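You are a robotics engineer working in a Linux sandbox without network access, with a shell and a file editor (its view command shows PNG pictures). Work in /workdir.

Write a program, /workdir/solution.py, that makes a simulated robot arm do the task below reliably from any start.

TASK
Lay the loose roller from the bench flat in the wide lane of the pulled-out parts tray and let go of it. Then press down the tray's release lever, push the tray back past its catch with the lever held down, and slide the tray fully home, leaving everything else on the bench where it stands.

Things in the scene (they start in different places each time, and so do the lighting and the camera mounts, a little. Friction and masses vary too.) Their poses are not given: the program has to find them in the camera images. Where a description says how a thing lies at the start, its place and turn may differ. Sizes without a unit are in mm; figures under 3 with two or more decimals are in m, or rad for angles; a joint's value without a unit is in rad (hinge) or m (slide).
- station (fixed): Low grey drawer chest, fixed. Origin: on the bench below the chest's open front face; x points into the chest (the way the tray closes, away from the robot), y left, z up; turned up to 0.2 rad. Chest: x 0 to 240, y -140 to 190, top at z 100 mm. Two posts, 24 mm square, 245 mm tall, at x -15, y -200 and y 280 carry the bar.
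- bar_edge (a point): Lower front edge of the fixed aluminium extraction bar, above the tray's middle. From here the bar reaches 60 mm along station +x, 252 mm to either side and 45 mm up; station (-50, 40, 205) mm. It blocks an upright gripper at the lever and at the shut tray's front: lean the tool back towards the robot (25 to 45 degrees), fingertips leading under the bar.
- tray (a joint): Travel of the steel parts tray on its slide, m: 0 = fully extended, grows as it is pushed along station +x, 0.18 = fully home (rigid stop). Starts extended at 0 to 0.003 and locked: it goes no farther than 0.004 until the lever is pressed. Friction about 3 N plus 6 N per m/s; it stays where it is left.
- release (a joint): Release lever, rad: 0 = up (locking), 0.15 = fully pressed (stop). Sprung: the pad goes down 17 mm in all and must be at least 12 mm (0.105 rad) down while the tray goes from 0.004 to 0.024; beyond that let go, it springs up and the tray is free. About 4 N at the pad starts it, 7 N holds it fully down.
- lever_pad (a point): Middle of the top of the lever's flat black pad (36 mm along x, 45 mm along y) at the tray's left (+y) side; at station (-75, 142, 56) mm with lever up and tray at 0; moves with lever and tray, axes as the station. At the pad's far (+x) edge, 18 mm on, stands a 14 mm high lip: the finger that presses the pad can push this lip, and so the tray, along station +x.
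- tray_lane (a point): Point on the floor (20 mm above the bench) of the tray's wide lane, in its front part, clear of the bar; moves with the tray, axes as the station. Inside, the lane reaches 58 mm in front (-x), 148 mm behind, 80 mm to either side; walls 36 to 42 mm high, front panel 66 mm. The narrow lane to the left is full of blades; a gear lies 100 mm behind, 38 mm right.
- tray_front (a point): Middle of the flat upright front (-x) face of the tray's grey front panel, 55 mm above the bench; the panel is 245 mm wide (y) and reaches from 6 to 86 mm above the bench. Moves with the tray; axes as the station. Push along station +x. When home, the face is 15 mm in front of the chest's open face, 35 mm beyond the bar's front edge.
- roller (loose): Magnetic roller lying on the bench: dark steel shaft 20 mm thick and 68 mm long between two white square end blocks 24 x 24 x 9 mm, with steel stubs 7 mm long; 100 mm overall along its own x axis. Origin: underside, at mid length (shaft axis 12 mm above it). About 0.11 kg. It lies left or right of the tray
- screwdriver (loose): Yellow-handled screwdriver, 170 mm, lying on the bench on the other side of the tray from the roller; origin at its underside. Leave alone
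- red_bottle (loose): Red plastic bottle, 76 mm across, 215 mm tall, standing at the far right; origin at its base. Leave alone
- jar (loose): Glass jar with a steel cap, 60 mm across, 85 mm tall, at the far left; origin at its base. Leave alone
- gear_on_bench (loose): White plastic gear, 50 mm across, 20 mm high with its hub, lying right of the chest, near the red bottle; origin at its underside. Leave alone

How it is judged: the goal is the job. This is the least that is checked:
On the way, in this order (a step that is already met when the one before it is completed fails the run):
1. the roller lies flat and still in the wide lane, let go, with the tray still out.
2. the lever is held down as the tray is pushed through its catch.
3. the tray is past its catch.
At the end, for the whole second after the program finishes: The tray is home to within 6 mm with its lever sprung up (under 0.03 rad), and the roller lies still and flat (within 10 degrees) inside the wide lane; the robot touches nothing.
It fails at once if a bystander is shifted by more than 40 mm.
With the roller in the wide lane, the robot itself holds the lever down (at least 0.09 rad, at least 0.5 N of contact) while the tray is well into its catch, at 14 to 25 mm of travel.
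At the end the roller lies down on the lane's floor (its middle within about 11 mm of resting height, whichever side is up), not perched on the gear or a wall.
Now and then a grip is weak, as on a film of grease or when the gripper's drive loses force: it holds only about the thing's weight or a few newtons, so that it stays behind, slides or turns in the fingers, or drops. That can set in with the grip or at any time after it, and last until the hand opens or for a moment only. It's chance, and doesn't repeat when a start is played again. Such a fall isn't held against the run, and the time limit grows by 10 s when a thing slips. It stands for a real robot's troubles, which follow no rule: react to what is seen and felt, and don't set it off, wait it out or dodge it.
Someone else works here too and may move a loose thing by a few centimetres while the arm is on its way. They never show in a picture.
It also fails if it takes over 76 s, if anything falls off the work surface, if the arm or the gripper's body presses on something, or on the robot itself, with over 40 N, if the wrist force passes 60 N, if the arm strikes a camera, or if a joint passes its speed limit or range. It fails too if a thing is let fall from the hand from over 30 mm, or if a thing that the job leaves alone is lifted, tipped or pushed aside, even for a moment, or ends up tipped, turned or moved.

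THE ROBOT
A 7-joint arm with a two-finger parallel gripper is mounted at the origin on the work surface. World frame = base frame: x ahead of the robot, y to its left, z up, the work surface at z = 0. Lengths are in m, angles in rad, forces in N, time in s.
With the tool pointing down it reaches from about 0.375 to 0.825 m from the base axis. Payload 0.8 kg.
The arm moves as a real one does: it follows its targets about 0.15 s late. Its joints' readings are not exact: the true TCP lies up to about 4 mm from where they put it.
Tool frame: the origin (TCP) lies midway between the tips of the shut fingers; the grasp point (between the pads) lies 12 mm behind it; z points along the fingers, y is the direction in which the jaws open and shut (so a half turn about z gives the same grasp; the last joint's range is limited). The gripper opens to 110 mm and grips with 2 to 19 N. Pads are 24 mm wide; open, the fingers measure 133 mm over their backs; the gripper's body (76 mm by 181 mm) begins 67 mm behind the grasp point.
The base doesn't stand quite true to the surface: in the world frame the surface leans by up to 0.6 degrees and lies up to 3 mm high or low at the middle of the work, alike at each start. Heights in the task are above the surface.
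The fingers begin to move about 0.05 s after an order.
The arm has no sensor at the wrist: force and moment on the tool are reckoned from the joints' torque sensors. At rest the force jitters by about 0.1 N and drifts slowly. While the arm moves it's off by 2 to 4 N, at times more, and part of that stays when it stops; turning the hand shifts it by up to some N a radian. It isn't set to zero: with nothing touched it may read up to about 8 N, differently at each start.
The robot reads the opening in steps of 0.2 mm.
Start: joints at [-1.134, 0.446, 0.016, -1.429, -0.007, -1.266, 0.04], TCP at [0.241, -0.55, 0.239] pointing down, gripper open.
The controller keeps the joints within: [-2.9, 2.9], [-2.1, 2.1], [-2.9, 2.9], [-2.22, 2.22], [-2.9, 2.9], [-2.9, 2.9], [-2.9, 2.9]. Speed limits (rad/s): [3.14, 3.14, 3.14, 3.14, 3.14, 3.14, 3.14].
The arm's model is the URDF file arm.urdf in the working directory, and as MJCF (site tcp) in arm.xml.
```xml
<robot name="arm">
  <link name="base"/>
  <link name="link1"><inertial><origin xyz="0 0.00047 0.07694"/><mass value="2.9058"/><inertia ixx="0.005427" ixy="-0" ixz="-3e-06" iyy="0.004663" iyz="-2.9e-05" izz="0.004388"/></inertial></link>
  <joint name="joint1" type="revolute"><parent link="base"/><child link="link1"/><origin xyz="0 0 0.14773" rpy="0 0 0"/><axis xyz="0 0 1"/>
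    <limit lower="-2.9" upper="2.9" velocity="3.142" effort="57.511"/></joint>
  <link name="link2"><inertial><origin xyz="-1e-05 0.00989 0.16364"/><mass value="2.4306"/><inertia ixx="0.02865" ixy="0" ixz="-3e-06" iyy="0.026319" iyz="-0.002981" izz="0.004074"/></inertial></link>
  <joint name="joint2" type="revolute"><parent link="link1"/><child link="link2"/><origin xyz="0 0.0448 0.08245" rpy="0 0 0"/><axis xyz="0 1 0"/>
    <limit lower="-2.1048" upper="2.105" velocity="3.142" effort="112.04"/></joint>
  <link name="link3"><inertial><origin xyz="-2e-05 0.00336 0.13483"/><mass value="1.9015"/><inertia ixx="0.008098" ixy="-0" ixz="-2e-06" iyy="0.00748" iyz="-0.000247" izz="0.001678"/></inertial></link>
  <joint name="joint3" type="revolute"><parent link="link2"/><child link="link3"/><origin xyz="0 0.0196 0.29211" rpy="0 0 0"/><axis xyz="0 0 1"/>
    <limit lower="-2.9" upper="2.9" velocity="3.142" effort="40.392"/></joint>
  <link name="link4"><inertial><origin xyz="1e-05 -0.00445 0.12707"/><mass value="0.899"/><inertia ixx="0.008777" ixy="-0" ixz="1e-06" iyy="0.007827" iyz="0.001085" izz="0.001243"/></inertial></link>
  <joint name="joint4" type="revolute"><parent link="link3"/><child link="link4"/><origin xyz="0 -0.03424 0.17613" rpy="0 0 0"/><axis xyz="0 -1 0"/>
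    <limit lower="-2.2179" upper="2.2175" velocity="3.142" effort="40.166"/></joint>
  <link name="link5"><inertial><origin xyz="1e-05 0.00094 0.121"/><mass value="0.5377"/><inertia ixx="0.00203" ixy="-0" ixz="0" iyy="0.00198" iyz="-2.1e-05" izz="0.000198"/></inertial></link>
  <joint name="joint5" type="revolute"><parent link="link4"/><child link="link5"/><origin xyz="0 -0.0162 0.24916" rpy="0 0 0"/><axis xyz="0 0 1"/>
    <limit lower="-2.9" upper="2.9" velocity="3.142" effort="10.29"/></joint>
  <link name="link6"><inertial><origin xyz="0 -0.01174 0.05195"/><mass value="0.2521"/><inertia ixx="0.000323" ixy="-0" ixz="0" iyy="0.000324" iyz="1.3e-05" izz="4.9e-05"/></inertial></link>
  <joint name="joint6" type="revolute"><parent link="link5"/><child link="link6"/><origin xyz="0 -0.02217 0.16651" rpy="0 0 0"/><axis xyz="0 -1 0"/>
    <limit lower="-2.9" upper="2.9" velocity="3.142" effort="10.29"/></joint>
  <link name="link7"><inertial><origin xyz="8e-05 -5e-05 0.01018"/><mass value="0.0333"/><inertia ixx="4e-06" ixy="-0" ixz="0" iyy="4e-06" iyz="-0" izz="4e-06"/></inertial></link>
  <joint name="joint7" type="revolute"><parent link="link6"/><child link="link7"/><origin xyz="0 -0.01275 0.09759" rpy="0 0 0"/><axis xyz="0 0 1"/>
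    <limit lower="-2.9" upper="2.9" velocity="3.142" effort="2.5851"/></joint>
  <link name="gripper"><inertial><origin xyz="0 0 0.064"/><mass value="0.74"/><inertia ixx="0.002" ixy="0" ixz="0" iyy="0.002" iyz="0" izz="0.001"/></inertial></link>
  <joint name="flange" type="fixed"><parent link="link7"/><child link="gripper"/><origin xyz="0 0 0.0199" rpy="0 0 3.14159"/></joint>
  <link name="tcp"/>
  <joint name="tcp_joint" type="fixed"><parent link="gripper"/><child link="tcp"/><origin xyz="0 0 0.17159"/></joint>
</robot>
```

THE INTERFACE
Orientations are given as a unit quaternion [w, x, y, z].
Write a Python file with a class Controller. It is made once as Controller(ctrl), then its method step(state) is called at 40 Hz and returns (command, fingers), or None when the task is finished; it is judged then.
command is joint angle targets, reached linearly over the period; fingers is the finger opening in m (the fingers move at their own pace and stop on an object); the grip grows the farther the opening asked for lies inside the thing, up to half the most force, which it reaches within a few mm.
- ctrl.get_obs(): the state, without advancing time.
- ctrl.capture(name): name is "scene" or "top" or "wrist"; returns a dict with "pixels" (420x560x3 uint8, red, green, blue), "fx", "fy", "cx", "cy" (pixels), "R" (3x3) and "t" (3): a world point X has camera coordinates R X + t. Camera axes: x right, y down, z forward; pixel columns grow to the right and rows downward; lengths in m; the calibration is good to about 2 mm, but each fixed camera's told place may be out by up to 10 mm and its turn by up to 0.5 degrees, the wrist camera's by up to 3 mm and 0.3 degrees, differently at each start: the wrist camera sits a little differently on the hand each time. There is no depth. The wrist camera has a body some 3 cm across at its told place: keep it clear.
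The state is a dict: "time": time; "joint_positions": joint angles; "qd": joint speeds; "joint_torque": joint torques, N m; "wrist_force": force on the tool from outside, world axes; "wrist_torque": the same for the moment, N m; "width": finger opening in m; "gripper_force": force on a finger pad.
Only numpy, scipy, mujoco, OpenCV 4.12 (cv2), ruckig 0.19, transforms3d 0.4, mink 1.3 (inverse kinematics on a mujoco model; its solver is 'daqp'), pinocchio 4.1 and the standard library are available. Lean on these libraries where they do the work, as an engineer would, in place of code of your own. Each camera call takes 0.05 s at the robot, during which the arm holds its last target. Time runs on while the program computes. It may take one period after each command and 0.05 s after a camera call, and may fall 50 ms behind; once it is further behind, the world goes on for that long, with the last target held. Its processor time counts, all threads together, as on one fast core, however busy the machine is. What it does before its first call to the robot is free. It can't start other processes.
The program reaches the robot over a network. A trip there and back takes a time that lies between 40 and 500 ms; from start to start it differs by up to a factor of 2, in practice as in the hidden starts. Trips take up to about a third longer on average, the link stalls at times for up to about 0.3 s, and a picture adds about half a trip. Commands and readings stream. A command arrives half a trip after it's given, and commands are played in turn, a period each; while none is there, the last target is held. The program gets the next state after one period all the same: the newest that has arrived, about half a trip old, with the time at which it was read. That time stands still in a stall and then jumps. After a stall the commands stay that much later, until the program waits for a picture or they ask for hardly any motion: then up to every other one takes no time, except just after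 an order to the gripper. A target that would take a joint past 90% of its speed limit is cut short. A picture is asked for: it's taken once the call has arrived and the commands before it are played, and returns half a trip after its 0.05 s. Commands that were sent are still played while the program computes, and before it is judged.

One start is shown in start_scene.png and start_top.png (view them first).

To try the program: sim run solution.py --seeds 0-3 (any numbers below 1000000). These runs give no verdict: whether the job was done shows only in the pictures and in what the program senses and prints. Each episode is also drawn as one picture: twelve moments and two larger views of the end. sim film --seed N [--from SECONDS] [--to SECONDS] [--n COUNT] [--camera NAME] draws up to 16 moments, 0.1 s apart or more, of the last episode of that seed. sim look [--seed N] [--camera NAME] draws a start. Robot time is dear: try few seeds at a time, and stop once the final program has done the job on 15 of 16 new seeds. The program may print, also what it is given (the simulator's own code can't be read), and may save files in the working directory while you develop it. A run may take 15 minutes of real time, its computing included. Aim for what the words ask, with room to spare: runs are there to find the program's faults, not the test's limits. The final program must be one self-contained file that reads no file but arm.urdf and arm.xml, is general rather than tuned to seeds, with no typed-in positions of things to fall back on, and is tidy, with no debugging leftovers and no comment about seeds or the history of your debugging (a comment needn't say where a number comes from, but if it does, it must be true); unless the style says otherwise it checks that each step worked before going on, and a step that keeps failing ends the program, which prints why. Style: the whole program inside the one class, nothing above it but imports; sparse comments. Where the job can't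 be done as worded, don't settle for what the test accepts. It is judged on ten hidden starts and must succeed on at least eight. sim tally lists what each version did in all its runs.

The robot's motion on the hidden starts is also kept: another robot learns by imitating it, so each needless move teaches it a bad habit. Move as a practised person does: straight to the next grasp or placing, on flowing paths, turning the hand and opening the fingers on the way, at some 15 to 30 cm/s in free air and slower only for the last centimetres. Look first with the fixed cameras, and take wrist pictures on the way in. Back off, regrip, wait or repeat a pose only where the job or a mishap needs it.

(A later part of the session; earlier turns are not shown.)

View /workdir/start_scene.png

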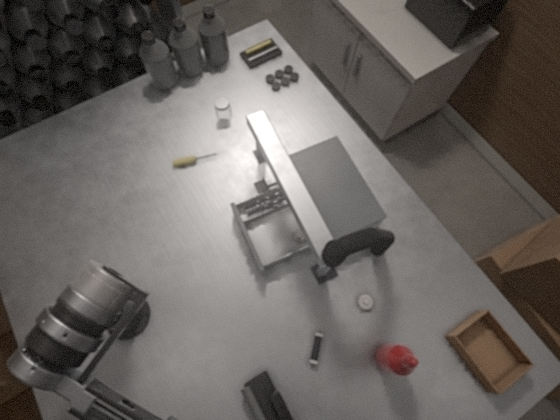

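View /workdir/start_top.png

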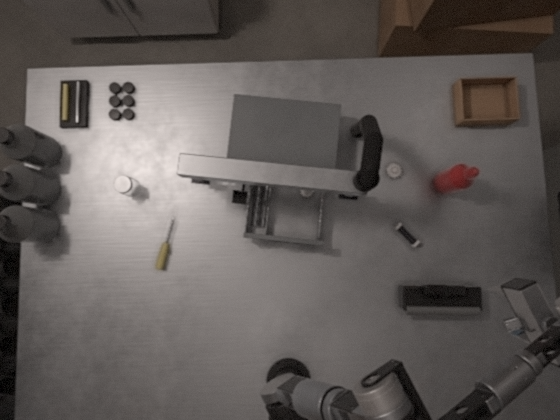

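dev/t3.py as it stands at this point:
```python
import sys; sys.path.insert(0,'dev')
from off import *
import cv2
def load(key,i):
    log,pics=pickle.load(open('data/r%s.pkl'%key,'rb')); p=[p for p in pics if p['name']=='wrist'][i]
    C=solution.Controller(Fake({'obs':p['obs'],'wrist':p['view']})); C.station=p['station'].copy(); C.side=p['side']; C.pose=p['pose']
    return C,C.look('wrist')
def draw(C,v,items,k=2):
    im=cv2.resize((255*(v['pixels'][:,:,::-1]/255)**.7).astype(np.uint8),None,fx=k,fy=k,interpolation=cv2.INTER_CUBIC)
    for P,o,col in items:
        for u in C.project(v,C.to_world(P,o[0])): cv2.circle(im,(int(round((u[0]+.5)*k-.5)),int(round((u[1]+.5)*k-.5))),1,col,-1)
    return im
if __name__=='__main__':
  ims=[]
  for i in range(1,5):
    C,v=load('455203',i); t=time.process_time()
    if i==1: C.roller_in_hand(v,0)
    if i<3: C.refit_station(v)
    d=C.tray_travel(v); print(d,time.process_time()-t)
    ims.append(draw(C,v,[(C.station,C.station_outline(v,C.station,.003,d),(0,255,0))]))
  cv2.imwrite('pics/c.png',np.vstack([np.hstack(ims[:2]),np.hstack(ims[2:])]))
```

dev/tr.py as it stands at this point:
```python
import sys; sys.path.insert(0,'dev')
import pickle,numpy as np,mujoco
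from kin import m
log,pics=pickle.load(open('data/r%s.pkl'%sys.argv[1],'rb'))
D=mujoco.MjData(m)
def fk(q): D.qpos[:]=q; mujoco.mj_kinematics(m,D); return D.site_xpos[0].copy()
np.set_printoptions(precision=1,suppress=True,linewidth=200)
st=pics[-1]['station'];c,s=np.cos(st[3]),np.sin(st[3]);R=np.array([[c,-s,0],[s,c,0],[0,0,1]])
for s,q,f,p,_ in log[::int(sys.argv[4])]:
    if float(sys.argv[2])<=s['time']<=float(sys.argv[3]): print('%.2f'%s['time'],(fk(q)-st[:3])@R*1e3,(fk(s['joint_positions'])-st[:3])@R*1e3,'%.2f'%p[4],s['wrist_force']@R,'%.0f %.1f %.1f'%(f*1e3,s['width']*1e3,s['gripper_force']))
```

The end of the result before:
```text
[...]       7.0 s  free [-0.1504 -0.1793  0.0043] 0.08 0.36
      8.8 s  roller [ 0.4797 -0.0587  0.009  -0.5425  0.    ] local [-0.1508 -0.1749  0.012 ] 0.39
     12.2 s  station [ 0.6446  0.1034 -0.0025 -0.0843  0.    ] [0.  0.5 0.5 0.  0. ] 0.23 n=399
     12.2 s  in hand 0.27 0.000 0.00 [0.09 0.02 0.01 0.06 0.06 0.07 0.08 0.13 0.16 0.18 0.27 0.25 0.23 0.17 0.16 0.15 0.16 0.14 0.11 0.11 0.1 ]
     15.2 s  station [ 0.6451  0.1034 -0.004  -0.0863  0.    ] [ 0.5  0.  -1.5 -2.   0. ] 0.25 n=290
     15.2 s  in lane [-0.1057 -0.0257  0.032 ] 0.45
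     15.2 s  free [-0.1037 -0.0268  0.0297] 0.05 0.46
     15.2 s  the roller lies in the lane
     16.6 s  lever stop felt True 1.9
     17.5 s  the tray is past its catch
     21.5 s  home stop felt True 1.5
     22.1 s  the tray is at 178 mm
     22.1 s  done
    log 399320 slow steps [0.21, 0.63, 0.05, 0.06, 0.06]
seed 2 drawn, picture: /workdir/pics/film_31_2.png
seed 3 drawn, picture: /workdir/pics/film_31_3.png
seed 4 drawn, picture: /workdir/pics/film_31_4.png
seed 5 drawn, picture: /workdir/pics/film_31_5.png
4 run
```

```bash
cd /workdir; cat > dev/t8.py <<'E'
import sys; sys.path.insert(0,'dev')
from t3 import *
ims=[]
for k,i in [('459364',1),('459364',2),('232242',1),('232242',2),('232242',3),('232242',4),('232242',8),('232242',9)]:
    C,v=load(k,i); ims.append(draw(C,v,[],2)[100:720,380:900])
cv2.imwrite('pics/c.png',np.vstack([np.hstack(ims[:4]),np.hstack(ims[4:])]))
E
python dev/t8.py; python dev/tr.py 616873 5.2 7 3
```

View /workdir/pics/c.png

```text
5.21 [-184.  -202.3  110.3] [-164.7 -234.3   49.2] 0.28 [-0.7  4.8 -0.9] 8 19.8 9.5
5.28 [-185.6 -182.7  113.7] [-169.3 -236.3   64.1] 0.28 [-2.2  3.7 -0.6] 8 19.8 9.5
5.36 [-186.8 -162.9  116.8] [-173.6 -237.    78.9] 0.28 [-3.3  4.9 -3.4] 8 19.8 9.5
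5.43 [-186.2 -143.5  119.2] [-175.8 -234.3   92.6] 0.28 [-3.5  5.2 -1.4] 8 19.8 9.5
5.51 [-182.4 -124.7  120.5] [-176.5 -225.9  103.6] 0.28 [-2.1  1.5 -0.9] 8 19.8 9.5
5.58 [-175.6 -106.3  120.8] [-178.3 -211.   110.3] 0.28 [-1.2  4.  -3.1] 8 19.8 9.5
5.66 [-167.   -88.2  120.4] [-180.6 -192.3  114.5] 0.28 [-4.1  5.1 -2.9] 8 19.8 9.5
5.73 [-158.1  -70.1  119.9] [-182.  -172.6  117.7] 0.28 [-3.   4.1 -2. ] 8 19.8 9.5
5.81 [-149.8  -52.9  119.4] [-181.8 -153.   120.4] 0.28 [-2.1  4.5 -1.1] 8 19.8 9.5
5.88 [-143.4  -39.4  119.1] [-179.7 -133.7  121.8] 0.28 [-4.   3.8 -1.7] 8 19.8 9.5
5.96 [-139.8  -31.6  119. ] [-177.4 -114.7  122. ] 0.28 [-2.6  3.8 -2.2] 8 19.8 9.5
6.03 [-138.5  -28.9  118.9] [-170.6  -96.5  122.3] 0.28 [-1.8  6.1 -3. ] 8 23.6 0.0
6.11 [-138.3  -28.6  118.9] [-161.8  -78.9  122.4] 0.28 [-2.5  3.6 -0.7] 8 25.4 0.0
6.56 [-138.3  -28.6  118.9] [-138.6  -29.8  120.3] 0.28 [-3.   4.3 -0. ] 8 8.1 0.0
6.63 [-137.4  -28.5  117.9] [-138.5  -29.7  119.9] 0.28 [-2.4  3.1  0.2] 8 8.1 0.0
6.71 [-134.3  -28.4  114.6] [-138.4  -29.6  119.6] 0.28 [-1.4  3.1 -0.2] 8 8.1 0.0
6.78 [-128.3  -28.2  108. ] [-138.3  -29.4  119.2] 0.28 [-1.3  3.7  0.5] 8 8.1 0.0
6.86 [-120.2  -27.8   99. ] [-137.5  -29.4  118. ] 0.28 [-1.7  3.6 -0.5] 8 8.1 0.0
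6.93 [-111.3  -27.5   88.9] [-134.5  -29.8  115.3] 0.28 [-1.4  3.3  0.5] 8 8.1 0.0
```

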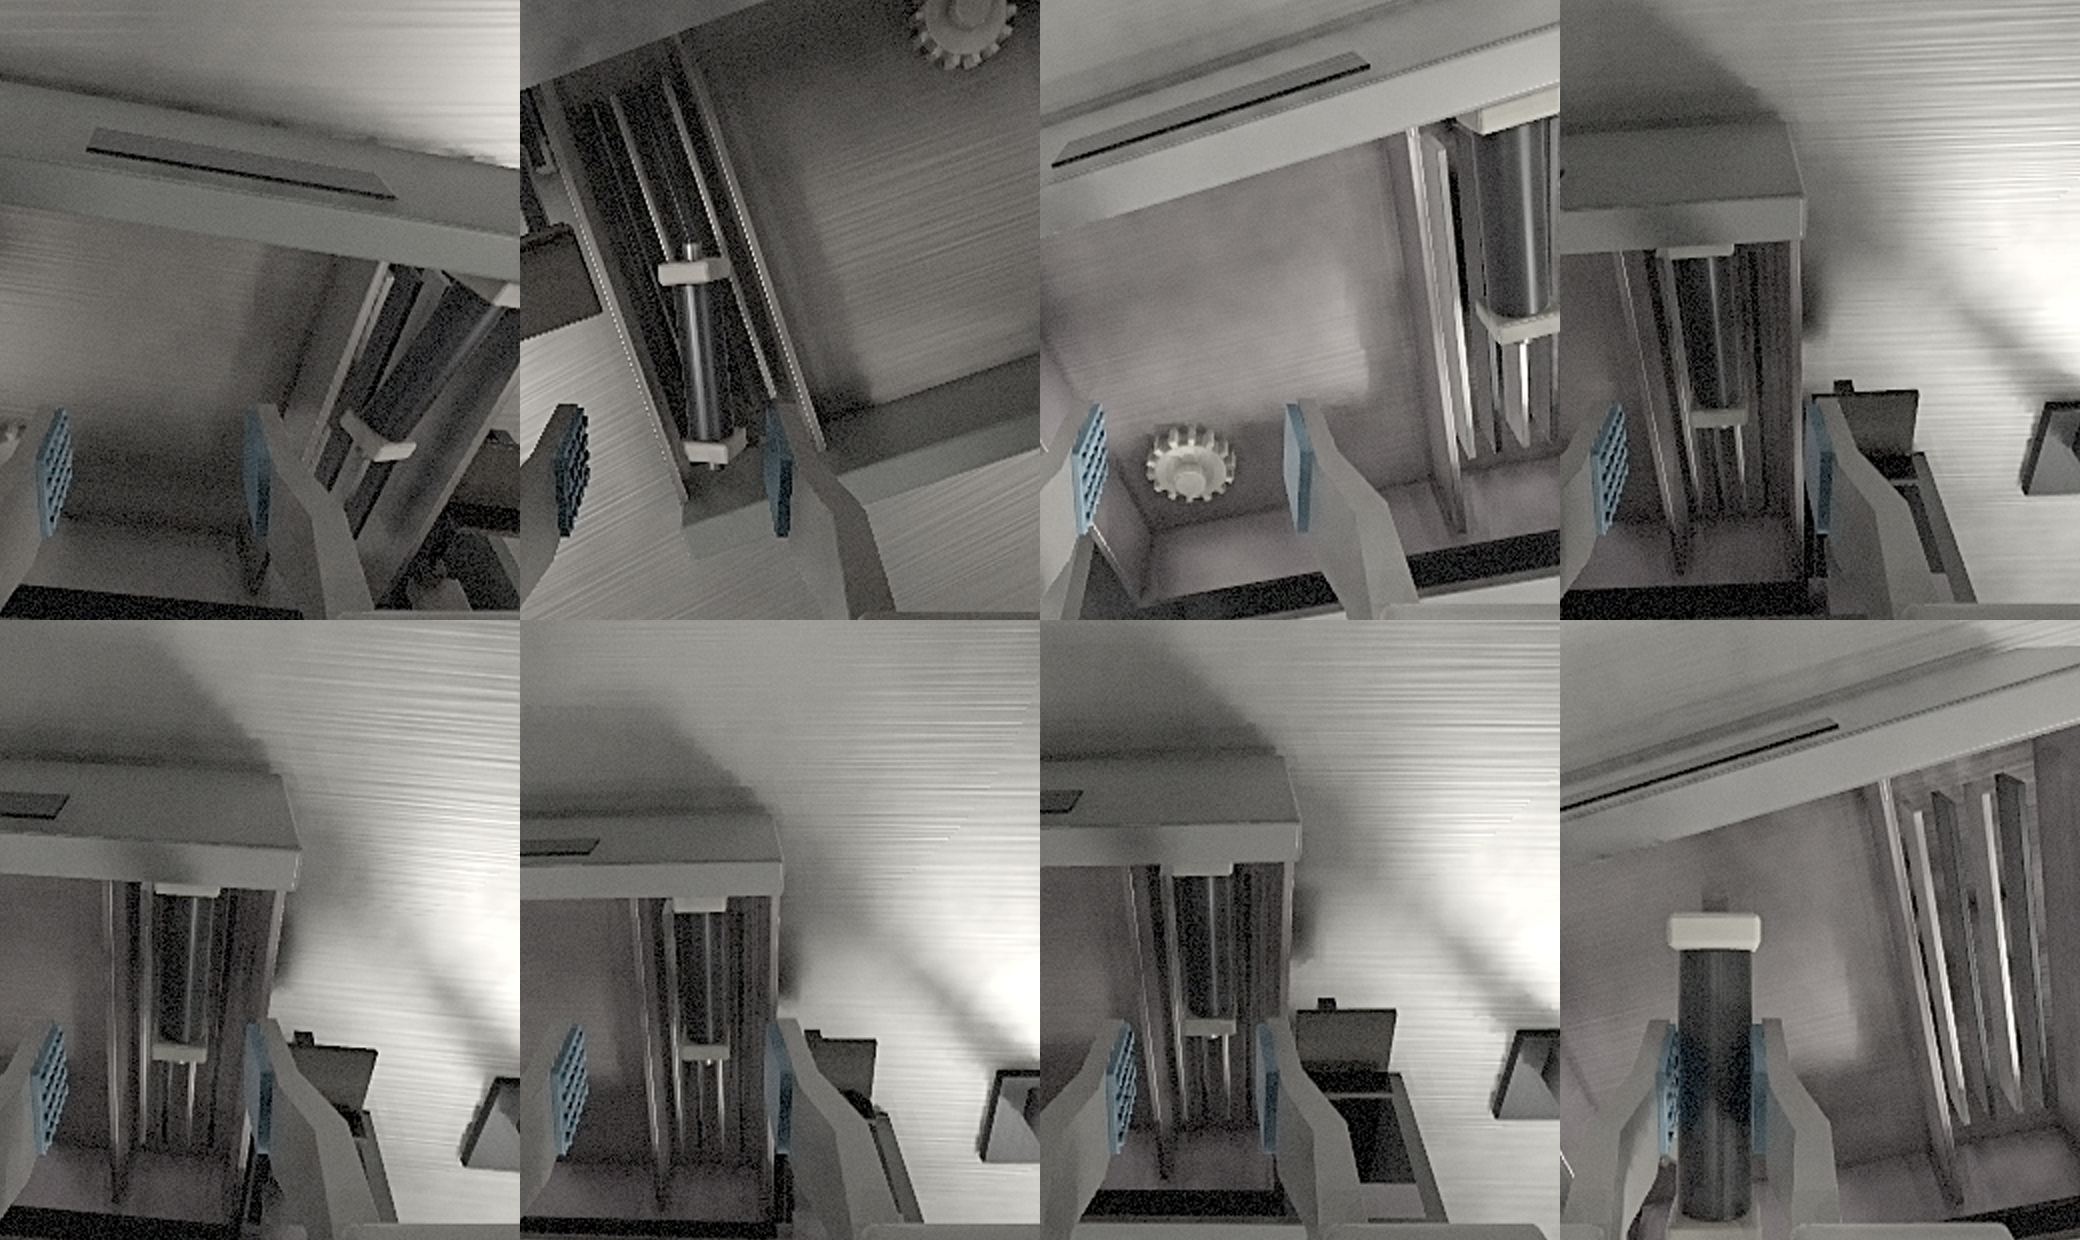

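```bash
cd /workdir; cat > dev/t9.py <<'E'
import sys; sys.path.insert(0,'dev')
from t3 import *
from scipy.optimize import differential_evolution as de
for k,idx in [('459364',(1,2)),('232242',(1,2))]:
    Vs=[load(k,i) for i in idx]; C=Vs[-1][0]
    p0=np.r_[C.to_world(C.station,(-.13,.085,.05)),C.station[3]-(.25 if k[0]=='4' else 0),0]
    O=[C.roller_outline(v,p0) for _,v in Vs]
    f=lambda P:-sum(C.match(v,o,p0+P.T,1.6) for (_,v),o in zip(Vs,O))
    r=de(f,[(-.03,.03),(-.02,.02),(-.02,.03),(-.3,.3),(-.4,.4)],vectorized=True,updating='deferred',popsize=100,seed=0,polish=False)
    p=p0+r.x; print(C.to_local(C.station,p[:3]),p[3:],r.fun)
E
python dev/t9.py
```

```text
[-0.128  0.081  0.049] [-0.361  0.329] -0.35785096883773804
[-0.116  0.075  0.045] [ 0.108 -0.283] -0.48054397106170654
```

```bash
cd /workdir; python dev/tr.py 616873 15.1 16.2 2;echo; python dev/tr.py 186314 23.3 24.3 2; echo; python dev/tr.py 186314 18.9 20.9 3
```

View /workdir/pics/film_31_4.png

```text
15.12 [-32.5  88.   48.9] [-45.7  86.8  47.3] 0.63 [-3.9  3.2 -2.9] 0 0.5 1.5
15.18 [-31.8  88.   48.9] [-42.5  86.9  47.3] 0.63 [-6.2  4.9 -2.9] 0 0.5 1.5
15.22 [-31.1  88.   48.9] [-39.7  86.9  47.4] 0.63 [-5.6  5.5 -4. ] 0 0.5 1.4
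15.28 [-30.4  88.   48.9] [-37.5  86.9  47.4] 0.63 [-4.6  3.6 -5.4] 0 0.5 1.4
15.32 [-29.8  88.   48.9] [-35.8  86.9  47.5] 0.63 [-5.5  3.8 -4.5] 0 0.5 1.4
15.38 [-29.1  88.   48.9] [-34.5  86.9  47.6] 0.63 [-6.1  3.6 -2. ] 0 0.5 1.5
15.43 [-28.5  88.   48.9] [-33.3  87.   47.7] 0.63 [-6.7  4.1 -2.2] 0 0.5 1.5
15.47 [-27.9  88.   48.9] [-32.3  87.   47.9] 0.63 [-6.   4.3 -3.8] 0 0.5 1.5
15.53 [-27.2  88.   48.9] [-31.4  87.1  48. ] 0.63 [-5.6  3.1 -3.8] 0 0.5 1.5
15.57 [-26.6  88.   48.9] [-31.1  87.1  47.8] 0.63 [-8.8  2.8 -1.7] 0 0.5 3.3
15.62 [-25.9  88.   48.9] [-31.   87.1  47.7] 0.63 [-11.9   2.7   1. ] 0 0.5 4.7
15.68 [-30.9  87.1  47.6] [-30.9  87.1  47.6] 0.63 [-14.1   2.3   3.4] 0 0.5 5.8
15.72 [-31.7  87.1  47.8] [-30.8  87.1  47.5] 0.63 [-16.5   2.    5.3] 0 0.5 7.0
15.78 [-35.3  87.1  48.8] [-30.7  87.1  47.5] 0.63 [-18.7   2.    7.4] 0 0.5 8.1
15.82 [-41.8  87.1  50.5] [-30.7  87.1  47.5] 0.63 [-18.9   1.8   7.4] 0 0.5 8.0
15.88 [-49.   87.1  52.5] [-30.7  87.1  47.4] 0.63 [-18.7   1.7   7.6] 0 0.5 7.9
15.93 [-56.3  87.1  54.4] [-30.8  87.1  47.5] 0.63 [-16.    1.5   6.2] 0 0.5 6.8
15.97 [-63.5  87.1  56.3] [-31.4  87.1  48.1] 0.63 [-6.5  4.1 -5. ] 0 0.5 1.3
16.02 [-70.3  87.1  58.1] [-32.6  87.5  50.5] 0.63 [-1.3  4.  -1.5] 0 0.5 0.0
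16.07 [-74.6  87.1  59.3] [-36.8  88.   53.1] 0.63 [-3.   3.8 -0.6] 0 0.5 0.0
16.12 [-75.9  87.1  59.6] [-42.6  87.2  55.3] 0.63 [-3.   5.4 -2.1] 0 0.5 0.0
16.18 [-75.9  87.1  59.6] [-49.2  86.3  57.4] 0.63 [-4.9  3.6 -3.7] 0 0.5 0.0

23.31 [-31.8  88.   49. ] [-45.8  88.5  46. ] 0.63 [-9.3  5.1 -5.2] 0 0.5 1.6
23.36 [-31.  88.  49.] [-42.7  88.4  46. ] 0.63 [-9.9  7.  -4.7] 0 0.5 1.6
23.40 [-30.4  88.   49. ] [-40.4  88.3  46.2] 0.63 [-9.7  7.3 -7. ] 0 0.5 1.6
23.45 [-29.7  88.   49. ] [-38.   88.2  46.5] 0.63 [-8.7  6.  -5. ] 0 0.5 1.5
23.50 [-29.1  88.   49. ] [-35.9  87.8  46.9] 0.63 [-9.9  4.7 -5.7] 0 0.5 1.5
23.55 [-28.4  88.   49. ] [-34.1  87.5  47.3] 0.63 [-9.5  4.5 -5.1] 0 0.5 1.5
23.60 [-27.8  88.   49. ] [-32.7  87.3  47.7] 0.63 [-8.8  4.3 -6. ] 0 0.5 1.5
23.66 [-27.1  88.   48.9] [-31.4  87.2  48.1] 0.63 [-9.6  6.  -4.6] 0 0.5 1.5
23.70 [-26.5  88.   48.9] [-30.6  87.1  48.2] 0.63 [-8.9  5.3 -5.7] 0 0.5 1.5
23.76 [-25.8  88.   48.9] [-30.2  87.2  48. ] 0.63 [-12.8   4.7  -3.2] 0 0.5 3.2
23.81 [-25.2  88.   48.9] [-30.1  87.2  47.9] 0.63 [-15.6   4.1  -1. ] 0 0.5 4.5
23.85 [-30.   87.2  47.8] [-30.   87.2  47.8] 0.63 [-17.5   3.9   0.5] 0 0.5 5.4
23.91 [-30.8  87.2  48. ] [-29.9  87.2  47.7] 0.63 [-20.1   3.9   3.1] 0 0.5 6.7
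23.95 [-34.4  87.2  49. ] [-29.9  87.2  47.7] 0.63 [-21.5   4.1   4.1] 0 0.5 7.3
24.00 [-40.9  87.2  50.8] [-29.9  87.2  47.6] 0.63 [-21.5   4.1   4.1] 0 0.5 7.3
24.06 [-48.1  87.2  52.7] [-29.9  87.2  47.7] 0.63 [-21.5   3.9   4.1] 0 0.5 7.3
24.11 [-55.4  87.2  54.6] [-30.   87.2  47.8] 0.63 [-16.1   4.5  -0.4] 0 0.5 5.2
24.15 [-62.6  87.2  56.4] [-30.6  87.   48.7] 0.61 [-7.3  4.4 -5.3] 0 0.5 0.7
24.21 [-69.4  87.2  58.1] [-32.5  86.6  51.7] 0.59 [-4.3  4.3 -3. ] 0 0.5 0.0
24.25 [-73.8  87.1  59.4] [-37.   86.5  53.4] 0.58 [-5.2  5.  -2.6] 0 0.5 0.0
24.30 [-75.   87.1  59.8] [-44.4  86.9  55.1] 0.58 [-6.3  3.7 -1.6] 0 0.5 0.0

18.95 [-75.3 142.   45.9] [-75.9 143.7  59. ] 0.55 [-8.5  3.8  1.9] 0 0.5 2.1
19.03 [-75.2 142.   43.7] [-75.5 143.7  54.6] 0.55 [-10.2   3.4   3.3] 0 0.5 2.4
19.11 [-75.2 142.   42.4] [-75.  143.6  50.8] 0.55 [-8.2  3.5  2.9] 0 0.5 2.7
19.18 [-75.2 142.   41.2] [-74.5 143.6  47.7] 0.55 [-6.4  5.   2.9] 0 0.5 3.0
19.25 [-75.2 142.   40.1] [-74.2 143.6  45.8] 0.55 [-6.4  6.   5. ] 0 0.5 4.6
19.33 [-73.9 143.6  45.5] [-72.5 143.5  45.6] 0.55 [-7.1  6.3  9.4] 0 0.5 6.4
19.40 [-73.6 143.1  45.2] [-71.8 143.6  45.5] 0.55 [-7.4  5.8 11.6] 0 0.5 7.6
19.48 [-71.2 142.2  44.7] [-71.7 143.6  45.5] 0.55 [-7.1  5.6 11.4] 0 0.5 7.1
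19.56 [-66.4 142.   44.5] [-71.8 143.6  45.5] 0.55 [-5.1  4.8 11.3] 0 0.5 6.9
19.63 [-61.1 142.   44.5] [-71.7 143.6  45.7] 0.55 [-5.9  5.3  8.1] 0 0.5 5.6
19.70 [-55.9 142.   44.5] [-71.2 143.6  45.4] 0.55 [-10.    4.1  11.6] 0 0.5 7.9
19.78 [-50.6 142.   44.5] [-67.  143.6  45.5] 0.55 [-9.2  3.5 11.5] 0 0.5 6.9
19.85 [-45.4 142.   44.5] [-62.6 143.5  45.6] 0.55 [-8.2  2.9 11. ] 0 0.5 7.0
19.93 [-40.1 142.   44.5] [-57.4 143.5  45.6] 0.55 [-8.2  3.6 11.2] 0 0.5 6.9
20.01 [-35.  142.   44.5] [-51.5 143.5  45.7] 0.55 [-8.5  4.4 11.4] 0 0.5 6.9
20.07 [-31.9 142.   44.5] [-46.8 143.5  45.7] 0.55 [-9.5  4.2  9.5] 0 0.5 7.0
20.16 [-31.2 142.   44.5] [-40.9 143.4  45.7] 0.55 [-8.7  5.2  9.3] 0 0.5 6.9
20.23 [-31.2 142.   44.5] [-36.6 143.4  45.8] 0.55 [-8.7  6.1  9.4] 0 0.5 6.6
20.30 [-31.2 142.   44.6] [-33.2 143.4  45.9] 0.55 [-8.7  6.5  7.5] 0 0.5 6.4
20.38 [-31.2 142.   45.3] [-31.7 143.4  45.9] 0.55 [-9.3  4.8  8.4] 0 0.5 6.5
20.46 [-31.2 142.   48.5] [-31.4 143.4  45.9] 0.55 [-9.4  4.4  8. ] 0 0.5 6.6
20.53 [-31.2 142.   54.6] [-31.4 143.4  45.9] 0.55 [-8.8  4.5  7.6] 0 0.5 6.1
20.60 [-31.7 142.1  61.8] [-31.5 143.4  46.1] 0.55 [-6.3  4.5  4.6] 0 0.5 4.4
20.68 [-35.9 142.6  67.3] [-31.8 143.3  47.1] 0.54 [-5.9  5.8  2.5] 0 0.5 3.1
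20.76 [-46.5 144.1  69.9] [-32.5 143.4  51.4] 0.53 [-4.1  5.8  3.1] 0 0.5 2.7
20.82 [-61.7 146.2  70.2] [-33.3 143.4  56.7] 0.51 [-3.2  4.2  3.1] 0 0.5 2.3
```

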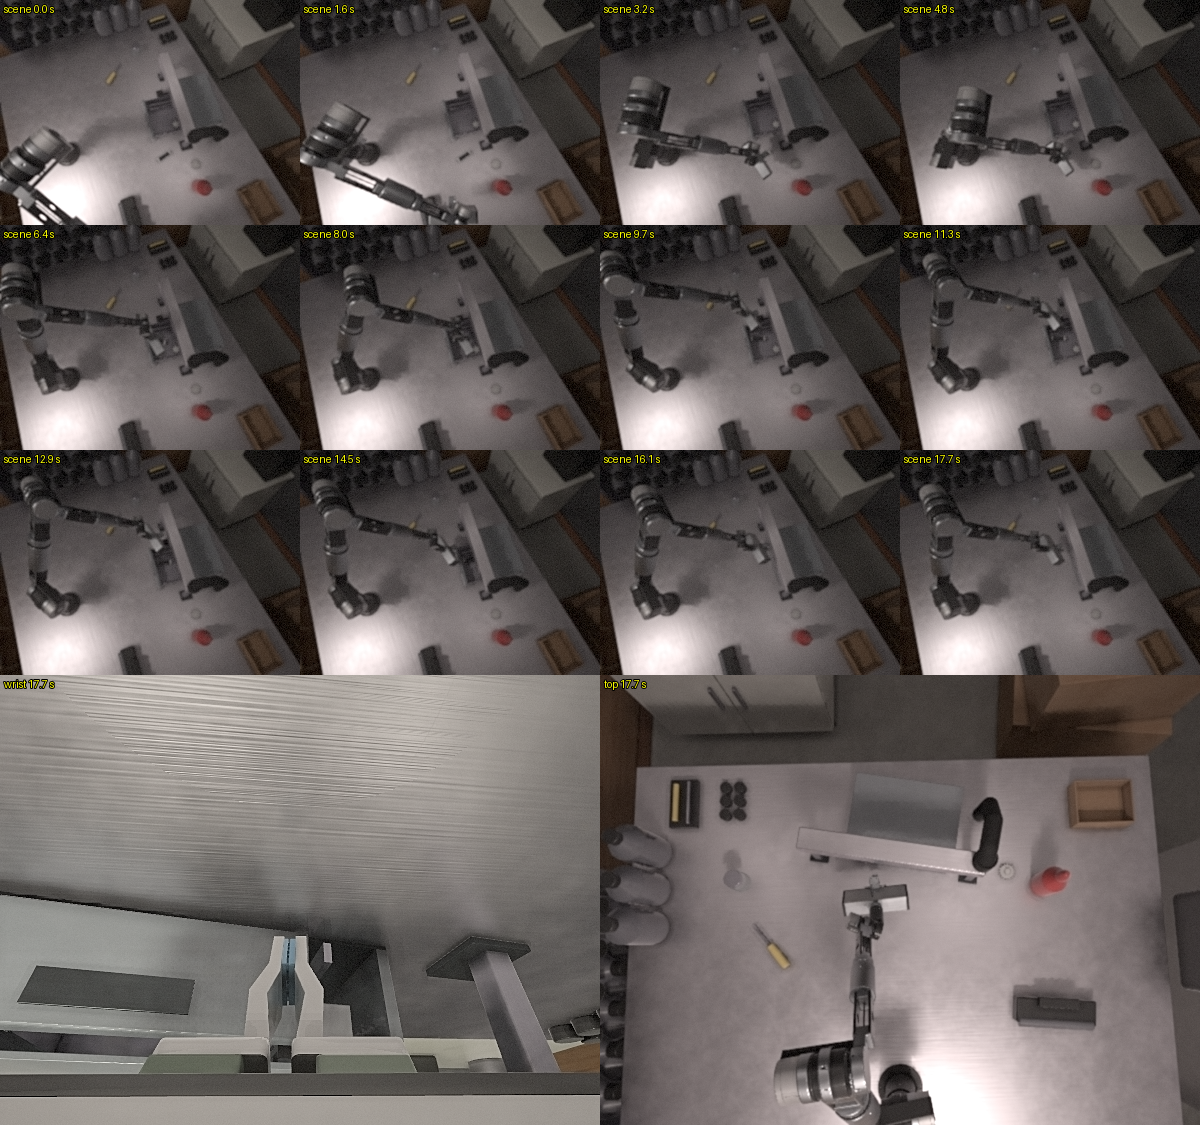

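```bash
cd /workdir; sed -n 1,330p solution.py
```

```text
import itertools
from collections import deque

import cv2
import mink
import mujoco
import numpy as np
from scipy.ndimage import convolve1d
from scipy.spatial.transform import Rotation


class Controller:
    """Lays the roller in the tray, releases the tray's catch and pushes the tray home.

    A pose is (x, y, z, yaw, pitch). The hand's pitch is its lean back towards the robot; at
    yaw 0 its camera is on the robot's side, where it stays clear of the bar.
    A box is (x0, x1, y0, y1, z0, z1) in the frame of the station, the roller or the tool.
    """

    FIXED = 1e-3 * np.array([
        (0, 240, -140, 190, 0, 100),        # chest
        (-50, 10, -212, 292, 205, 250),     # bar
        (-27, -3, -212, -188, 5, 205),      # posts
        (-27, -3, 268, 292, 5, 205),
        (-35, 35, -230, -170, 0, 5),        # their feet
        (-35, 35, 250, 310, 0, 5)])
    TRAY = 1e-3 * np.array([
        (-195, -183, -128, 117, 6, 86),     # front panel
        (-196, -195, -51, 39, 55, 75),      # its label
        (-183, 26, -114, -111, 14, 62),     # walls
        (-183, 26, 48, 51, 20, 56),
        (-183, 26, 112, 115, 14, 62),
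        (-183, 26, -111, 112, 14, 20),      # floor
        (-93, -57, 119.5, 164.5, 53, 56),   # lever pad
        (-57, -54, 119.5, 164.5, 56, 70)])  # its lip
    BODY = 1e-3 * np.array([
        (-23, 23, -91, 91, -172, -93),      # gripper body
        (-57, -23, -16, 16, -103, -85),     # housing on its face
        (-43, -23, -16, 16, -123, -103),
        (23, 96, -13, 23, -168, -132),      # camera and bracket
        (-25, 25, -25, 25, -290, -172)])    # wrist
    BLOCKS = 1e-3 * np.array([(-42.5, -34, -11.6, 11.6, -11.6, 11.6), (34, 42.5, -11.6, 11.6, -11.6, 11.6)])
    SHAFT = 1e-3 * np.array([(-34, 34, -7, 7, -7, 7)])

    CAMERA = (0.0784, 0.0054, -0.1505), Rotation.from_euler('YZ', (-0.2951, np.pi / 2)).as_matrix()

    LANE = (-0.183, 0.023, -0.111, 0.048)
    FLOOR = 0.020
    SPOT = (-0.105, -0.026)
    PAD = (-0.075, 0.142, 0.056)
    LIP, FRONT, HOME = -0.057, -0.195, 0.180
    PUSH = 0.036        # travel given to the tray with the lever down
    TIP = 0.012         # half the width of a fingertip
    BITE = 0.008        # how far the TCP goes past the shaft's axis
    OPEN, GRIP = 0.050, 0.008
    SURE = 0.20         # edge agreement from which the roller counts as seen
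    DT, FAST, TURN = 0.025, 0.27, 1.5

    def __init__(self, ctrl):
        cv2.setNumThreads(1)
        self.ctrl = ctrl
        model = mujoco.MjModel.from_xml_path('arm.xml')
        model.jnt_range[:] = np.clip(model.jnt_range * 0.989, -2.75, 2.75)
        self.arm = mink.Configuration(model)
        self.tool_task = mink.FrameTask('tcp', 'site', 10.0, 1.0)
        self.posture_task = mink.PostureTask(model, [0.02, 0.02, 0.1, 0.02, 0.08, 0.02, 0.1])
        self.limits = [mink.ConfigurationLimit(model)]
        self.hand_points = self.box_edges(self.BODY, 0.015)[0]

        self.state = ctrl.get_obs()
        self.q = np.array(self.state['joint_positions'])
        position, turn = self.tool(self.q)
        self.pose = np.array([*position, np.arctan2(-turn[1, 0], -turn[0, 0]) % (2 * np.pi), 0])
        self.fingers = self.state['width']
        self.side = None    # which way the wrist is wound to bring its camera round
        self.station = self.bottle = None
        self.travel = 0.0
        self.script = self.job()

    def step(self, state):
        self.state = state
        try:
            next(self.script)
        except StopIteration:
            return None
        except RuntimeError as reason:
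            print(f'Giving up: {reason}')
            return None
        return self.q, self.fingers

    def say(self, text):
        print(f"{self.state['time']:5.1f} s  {text}")

    # The job

    def job(self):
        views = self.look('top'), self.look('scene')
        self.find_station(*views)
        self.find_bottle(views[0])
        yield from self.stow(self.find_roller_from_afar(views))
        yield from self.unlatch()
        yield from self.push_home()
        self.say('done')

    def stow(self, roller):
        for _ in range(5):
            placed = (yield from self.pick(roller)) and (yield from self.place())
            if placed:
                yield from self.go_to_lever()
            view = self.look('wrist')
            self.refit_station(view)
            roller = self.find_roller_again(view, placed)
            if self.in_lane(roller):
                self.say('the roller lies in the lane')
                return
        raise RuntimeError('could not get the roller into the lane')

    def pick(self, roller):
        grasp, above, self.fingers = self.plan_grasp(roller)
        yield from self.move(self.route(self.pose, above))
        roller = self.find_roller_near(self.look('wrist'), roller)
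        if roller is None:
            self.say('the roller is not where it was')
            return False
        grasp, self.above, self.fingers = self.plan_grasp(roller)
        self.held = roller
        near = self.backed_off(grasp, 0.035 if self.perched(roller) else 0.025)
        bump = self.force_guard((0, 0, 1), 8, lambda p: p[2] < near[2] + 0.01)
        yield from self.move([(near, 0.18), (grasp, 0.025 if self.perched(roller) else 0.05)], bump)
        if self.pose[2] > grasp[2] + 0.008:
            self.say('the fingers came down on something')
        elif (yield from self.grip(bump)):
            return True
        yield from self.move([(self.backed_off(self.pose, 0.02), 0.10), (self.above, 0.18)])
        return False

    def grip(self, bump):
        def firm():
            return self.state['width'] < 0.0228 and self.state['gripper_force'] > 5

        opening = self.fingers
        for _ in range(2):
            yield from self.set_fingers(self.GRIP, lambda: firm() or self.state['width'] < 0.015 or bump())
            if bump():
                yield from self.move([(np.r_[self.pose[:2], self.tcp()[2] + 0.002, self.pose[3:]], 0.05)], blend=0.1)
                yield from self.wait(firm, 1.0)
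            on_shaft = 0.017 < self.state['width'] < 0.0228
            if on_shaft and firm():
                return True
            self.say('the grip is weak' if on_shaft else 'the fingers missed the shaft')
            yield from self.set_fingers(opening, lambda: self.state['width'] > opening - 0.006)
            if not on_shaft:
                break
        return False

    def place(self):
        grasp = self.pose
        lean = grasp[4] - self.held[4] * np.cos(grasp[3] - self.held[3])
        over = self.at(self.SPOT[0] - 0.019, self.SPOT[1], 0.115, lean)
        lift = [(self.backed_off(grasp, 0.015), 0.10), (self.above, 0.22)]
        if (yield from self.move(lift + self.route(self.above, over), self.dropped, coast=True)) or self.dropped():
            self.say('the roller slipped out')
            yield from self.set_fingers(self.OPEN, lambda: self.state['width'] > 0.045)
            return False

        view = self.look('wrist')
        self.refit_station(view)
        slide, tilt = self.roller_in_hand(view, over[4] - lean)
        rest = self.at(self.SPOT[0] - min(slide, 0.01), self.SPOT[1], self.FLOOR + 0.012 - self.BITE - 0.002, lean)
        # A roller that has turned in the fingers lands on its low end and pivots flat about it.
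        arm = 0.043 - slide * np.sign(tilt)
        arc = [self.shifted(rest, -np.sign(tilt) * arm * (1 - np.cos(a)), 0, arm * np.sin(a))
               for a in np.arange(abs(tilt), 0.15, -0.3)] + [rest]
        near = self.shifted(arc[0], 0, 0, 0.018)
        bump = self.force_guard((0, 0, 1), 10, lambda p: p[2] < near[2])
        yield from self.move([(near, 0.18)] + [(p, 0.05) for p in arc], bump)
        yield from self.set_fingers(0.042, lambda: self.state['width'] > 0.03)
        return True

    def lever_pose(self, x, z):
        """Pose with the fingertips' front corner at x and their lowest corner at z."""
        pose = self.at(x - self.TIP, self.PAD[1], z + 0.005, 0.55)
        return self.at(x - self.TIP * np.cos(pose[4]), self.PAD[1], z + self.TIP * np.sin(pose[4]), pose[4])

    def lookout(self):
        """Pose on the way to the lever that shows both the lane and the pad."""
        return self.at(-0.112, 0.110, 0.112, 0.40)

    def go_to_lever(self):
        x, y, _ = self.to_local(self.station, self.pose[:3])
        clear = self.at(min(x, -0.118), y + 0.01, 0.095, self.pose[4])
        yield from self.move([(self.shifted(self.pose, 0, 0, 0.02), 0.12), (clear, 0.22), (self.lookout(), self.FAST)],
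                             self.shut_above(clear[2] - 0.03))

    def unlatch(self):
        self.fingers = 0.0
        for _ in range(3):
            if np.linalg.norm(self.pose[:3] - self.lookout()[:3]) > 0.03:
                yield from self.move(self.route(self.pose, self.lookout()))
                self.look_at_tray()
            if self.travel > 0.027:
                raise RuntimeError('the tray is past its catch, but not by a press that was felt')
            x, low = self.LIP + self.travel - 0.008, self.PAD[2] - 0.018
            near, pressed = self.lever_pose(x - 0.002, self.PAD[2] + 0.012), self.lever_pose(x, low)
            stop = self.force_guard((0, 0, 1), 11, lambda p: p[2] < near[2] - 0.004)
            path = [(near, 0.18), (pressed, 0.05), (self.shifted(pressed, 0, 0, -0.010), 0.015)]
            felt = yield from self.move(path, stop, blend=0.3)
            off = self.tcp()[2] - pressed[2]
            self.say(f'lever stop felt {felt} {off * 1e3:.1f}')
            if felt and off < 0.006:
                low += off - 0.001
                jam = self.force_guard(-self.rot(self.station)[:, 0], 20, lambda p: True)
                path = [(self.lever_pose(x + 0.001, low), 0.05), (self.lever_pose(self.LIP + self.PUSH, low), 0.07)]
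                jammed = yield from self.move(path, jam, blend=0.25)
                if not jammed and (yield from self.wait(lambda: np.hypot(*(self.tcp() - self.pose[:3])[:2]) < 0.004, 0.8)):
                    self.travel = self.PUSH
                    self.say('the tray is past its catch')
                    return
            self.say('the lever did not free the tray')
            yield from self.move([(self.shifted(self.pose, 0, 0, 0.024), 0.10), (self.lookout(), 0.18)])
            self.look_at_tray()
        raise RuntimeError('the tray does not pass its catch')

    def front_pose(self, travel, y=0.088, z=0.056):
        """Pose with the fingertips' front corner where the panel's face is at this travel."""
        x = self.FRONT + travel
        yaw, lean = self.at(x - self.TIP, y, z, np.interp(travel, (0, self.HOME), (0.25, 0.64)))[3:]
        lead = self.TIP * np.cos(lean) + 0.008 * abs(np.sin(yaw - self.station[3]))
        return self.at(x - lead, y, z - self.TIP * np.sin(lean), lean)

    def push_home(self):
        # Straight up off the pad, or it would drag the tray back; then round the panel's end.
        path = [(self.shifted(self.pose, 0, 0, 0.026), 0.10),
                (self.front_pose(self.travel + 0.02, 0.158, 0.074), 0.22),
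                (self.front_pose(self.travel - 0.03, 0.145, 0.064), 0.18),
                (self.front_pose(self.travel - 0.024, 0.095), 0.18),
                (self.front_pose(self.travel + 0.006), 0.09)]
        forward = self.rot(self.station)[:, 0]
        for _ in range(3):
            stages = np.linspace(min(self.travel, 0.15), self.HOME - 0.022, 4)[1:]
            path += [(self.front_pose(d), 0.16) for d in stages]
            path += [(self.front_pose(self.HOME - 0.007), 0.05), (self.front_pose(self.HOME + 0.008), 0.013)]
            home = self.front_pose(self.HOME)[:3] @ forward
            start = self.state['wrist_force'][:2]
            stop = self.force_guard(-forward, 7, lambda p: p @ forward > home - 0.015)
            felt = yield from self.move(path, lambda: stop() or np.hypot(*(self.state['wrist_force'][:2] - start)) > 22,
                                        blend=0.35)
            short = home - self.tcp() @ forward
            self.say(f'home stop felt {felt} {-1e3 * short:.1f}')
            if short > 0.03:
                raise RuntimeError('the hand met something on the way home')
            yield from self.move([(self.shifted(self.pose, -0.045, 0, 0.012), 0.15)], blend=0.2)
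            self.travel = self.tray_travel(self.look('wrist'))
            self.say(f'the tray is at {1e3 * self.travel:.0f} mm')
            if felt and short < 0.006:
                return
            path = []
        raise RuntimeError('the tray does not go home')

    # Feeling

    def force_guard(self, direction, limit, active):
        """Test for a rise in force, against its level just before the TCP entered the active zone."""
        level = deque([self.state['wrist_force'] @ direction], 8)

        def test():
            force = self.state['wrist_force'] @ direction
            if active(self.tcp()):
                return force - np.mean(level) > limit
            level.append(force)
            return False
        return test

    def dropped(self):
        if self.state['width'] < 0.015:
            self.fingers = self.OPEN
        return self.fingers == self.OPEN and self.tcp()[2] > self.above[2] - 0.02

    def shut_above(self, height):
        def watch():
            if self.tcp()[2] > height:
                self.fingers = 0.0
            return False
        return watch

    def wait(self, done, seconds):
        for _ in range(round(seconds / self.DT)):
            if done():
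                return True
            yield
        return False

    def set_fingers(self, opening, done):
        self.fingers = opening
        yield from self.wait(done, 1.2)

    # Frames

    @staticmethod
    def rot(poses):
        return Rotation.from_euler('ZY', np.asarray(poses)[..., 3:5] * (1, -1)).as_matrix()

    def tool_rot(self, poses):
        return self.rot(poses) * (-1, 1, -1)

    def to_world(self, pose, points):
        return np.asarray(points) @ self.rot(pose).T + pose[:3]

    def to_local(self, pose, points):
        return (np.asarray(points) - pose[:3]) @ self.rot(pose)

    def at(self, x, y, z, lean, side=None):
        """Hand pose at a point of the station: square to it, or nearly if the wrist runs out of turn."""
        side = side or self.side
        position = self.to_world(self.station, (x, y, z))
        yaw = self.station[3] + np.pi * (1 - side)
        roll = side * (np.arctan2(position[1], position[0]) + np.pi - yaw)
        relief = np.clip(roll - np.interp(lean, (0.25, 0.55), (2.95, np.pi)), 0, 0.3)
        return self.leaned([*position, yaw + side * relief, lean])

    def shifted(self, pose, *offset):
        return pose + np.r_[self.rot(self.station) @ offset, 0, 0]

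    def backed_off(self, pose, distance):
        return pose - np.r_[distance * self.tool_rot(pose)[:, 2], 0, 0]

    def cramp(self, poses):
        """How much nearer the wrist is to the shoulder than the elbow can fold for."""
        wrist = poses[..., :3] - 0.289 * self.tool_rot(poses)[..., 2]
        return np.where(poses[..., 3] > np.pi, 0.429, 0.410) - np.linalg.norm(wrist - (0, 0, 0.23), axis=-1)
```

```bash
cd /workdir; sed -i "s/for k,idx in .*/ims=[]\nfor k,idx in [('459364',(1,2)),('232242',(1,2)),('232242',(3,4,5,6,7,8))]:/" dev/t9.py; cat >> dev/t9.py <<'E'
    for _,v in (Vs[0],Vs[-1]):
        u=(C.project(v,p[:3])*4).astype(int); ims.append(np.pad(draw(C,v,[(p,C.roller_outline(v,p),(0,255,0))],4),((400,400),(400,400),(0,0)))[u[1]+50:u[1]+750,u[0]+100:u[0]+700])
cv2.imwrite('pics/c.png',np.vstack([np.hstack(ims[0::2]),np.hstack(ims[1::2])]))
E
python dev/t9.py
```

View /workdir/pics/c.png

```text
[-0.128  0.081  0.049] [-0.361  0.329] -0.35785096883773804
[-0.116  0.075  0.045] [ 0.108 -0.283] -0.48054397106170654
[-0.112  0.07   0.031] [ 0.016 -0.4  ] -1.5066255331039429
```

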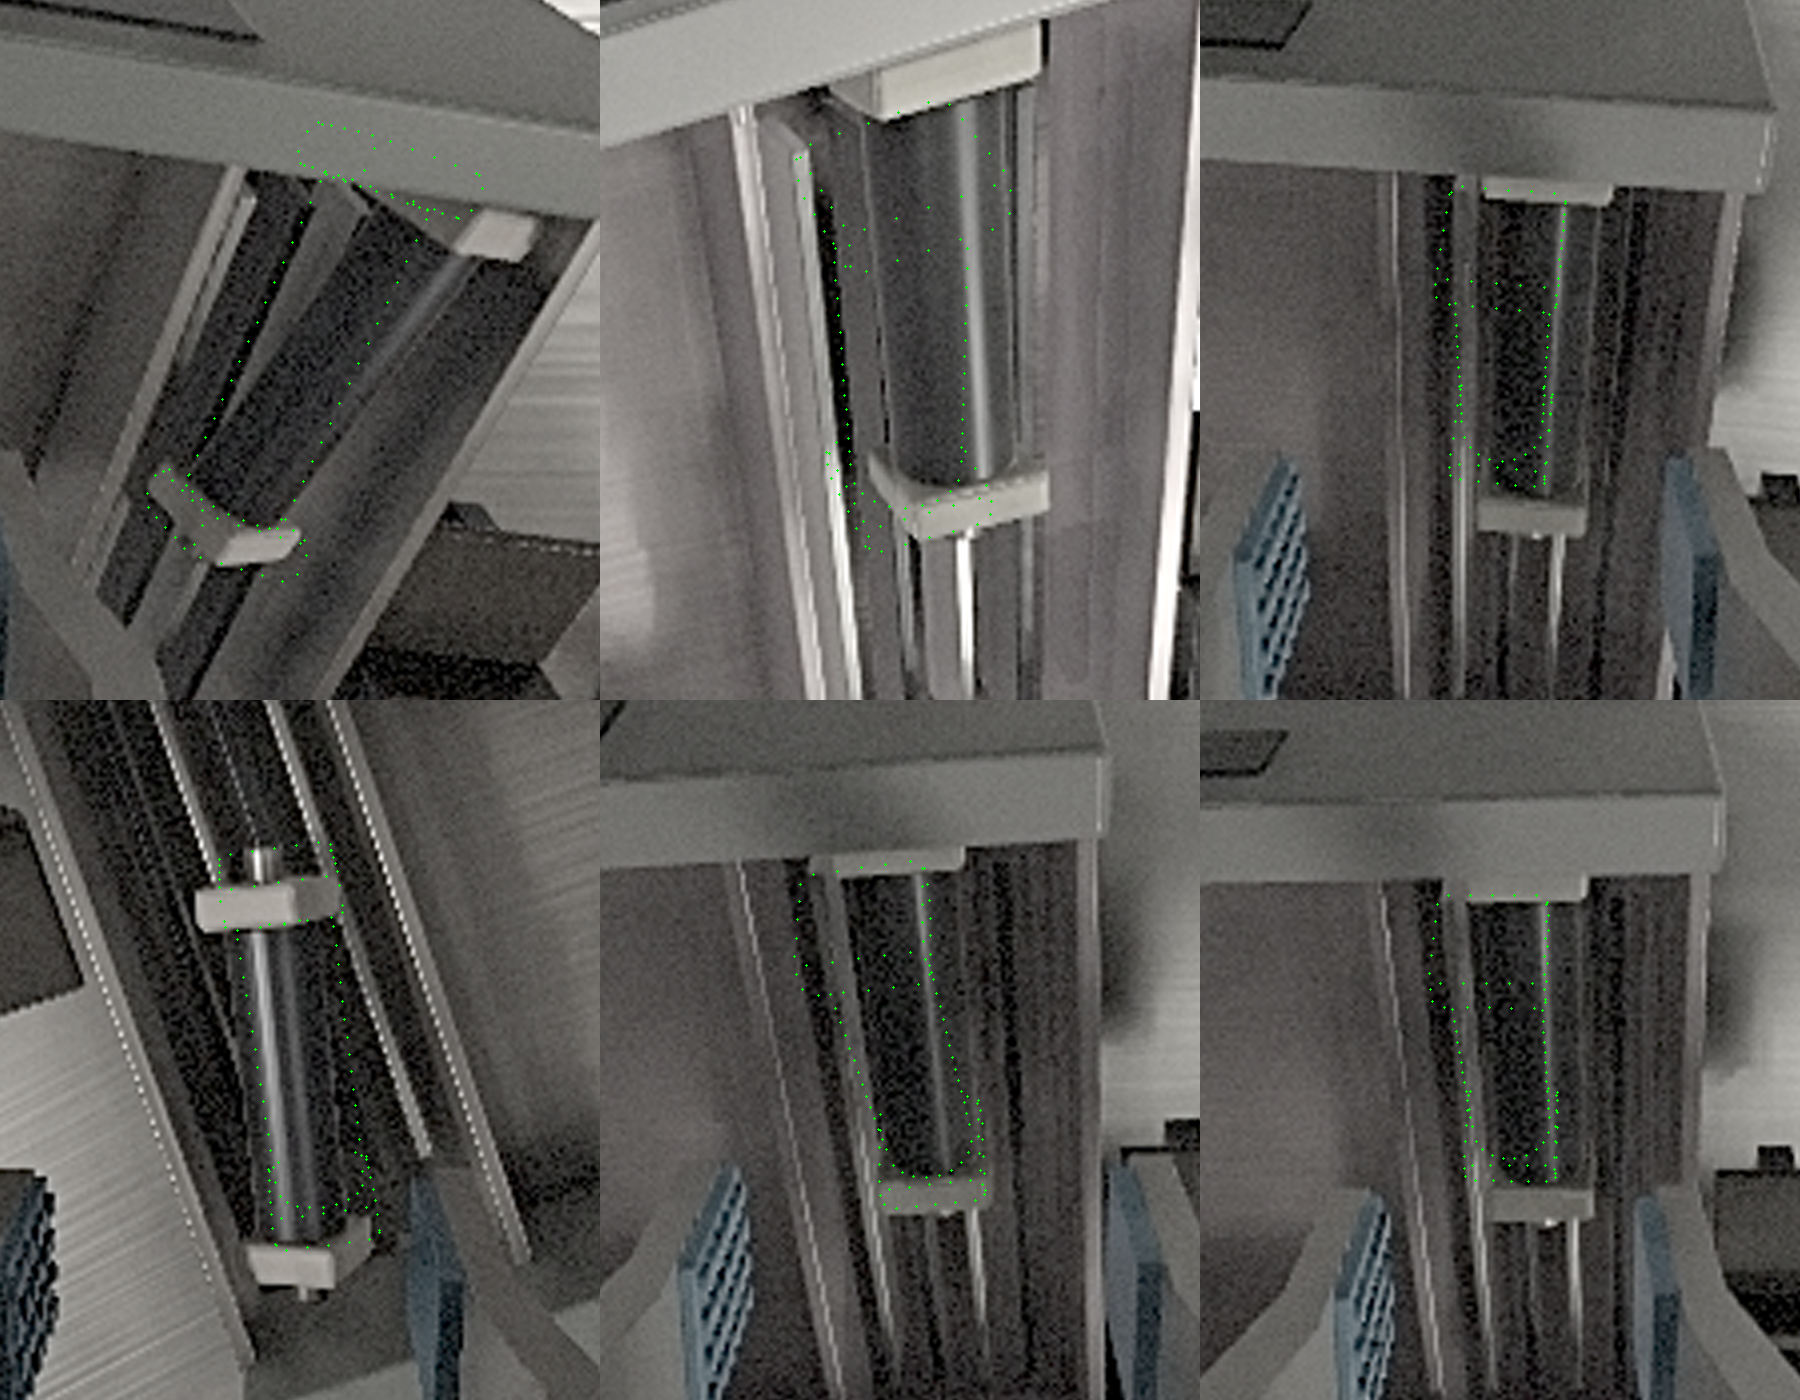

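```bash
cd /workdir; cat > dev/t10.py <<'E'
import sys; sys.path.insert(0,'dev')
from t3 import *
for k,idx in [('459364',(1,2)),('232242',(1,2,3,4,6,8))]:
  Vs=[load(k,i) for i in idx]
  for z in np.arange(.044,.078,.004):
    o=[]
    for C,v in Vs:
        s,p=C.search_roller(v,C.places(-.17,-.08,.05,.115,z),.52); o.append('%.2f (%4.0f %3.0f)'%(s,*C.to_local(C.station,p[:3])[:2]*1e3))
    print(k,round(z,3),*o)
E
python dev/t10.py
```

```text
459364 0.044 0.14 (-116  84) 0.24 (-131  92)
459364 0.048 0.16 (-120  82) 0.24 (-131  92)
459364 0.052 0.21 (-124  81) 0.25 (-132  86)
459364 0.056 0.24 (-126  79) 0.17 (-134  80)
459364 0.06 0.22 (-129  77) 0.14 (-133  80)
459364 0.064 0.16 (-131  74) 0.12 (-135  75)
459364 0.068 0.16 (-139  70) 0.14 (-134  80)
459364 0.072 0.19 (-141  68) 0.14 (-131  91)
459364 0.076 0.18 (-144  65) 0.12 (-134  76)
232242 0.044 0.18 (-122  82) 0.13 (-133  72) 0.15 (-132  71) 0.10 (-123  73) 0.19 (-125  79) 0.21 (-122  74)
232242 0.048 0.17 (-130  87) 0.10 (-136  72) 0.14 (-135  72) 0.16 (-124  90) 0.24 (-129  80) 0.20 (-126  75)
232242 0.052 0.19 (-131  78) 0.15 (-129  76) 0.15 (-127  74) 0.22 (-131  80) 0.27 (-131  80) 0.18 (-129  75)
232242 0.056 0.21 (-134  76) 0.19 (-134  76) 0.19 (-132  75) 0.25 (-133  80) 0.30 (-132  80) 0.25 (-134  80)
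232242 0.06 0.22 (-135  77) 0.23 (-137  80) 0.22 (-136  75) 0.26 (-135  80) 0.30 (-134  80) 0.26 (-137  79)
232242 0.064 0.11 (-136  73) 0.24 (-140  81) 0.22 (-139  79) 0.26 (-137  81) 0.29 (-136  81) 0.26 (-139  80)
232242 0.068 0.12 (-145  71) 0.24 (-145  81) 0.23 (-143  79) 0.25 (-139  81) 0.27 (-137  81) 0.23 (-142  80)
232242 0.072 0.18 (-147  70) 0.22 (-147  81) 0.22 (-146  77) 0.23 (-142  81) 0.22 (-139  81) 0.20 (-147  80)
232242 0.076 0.19 (-148  79) 0.19 (-150  82) 0.20 (-149  77) 0.20 (-146  81) 0.20 (-139  81) 0.18 (-149  91)
```

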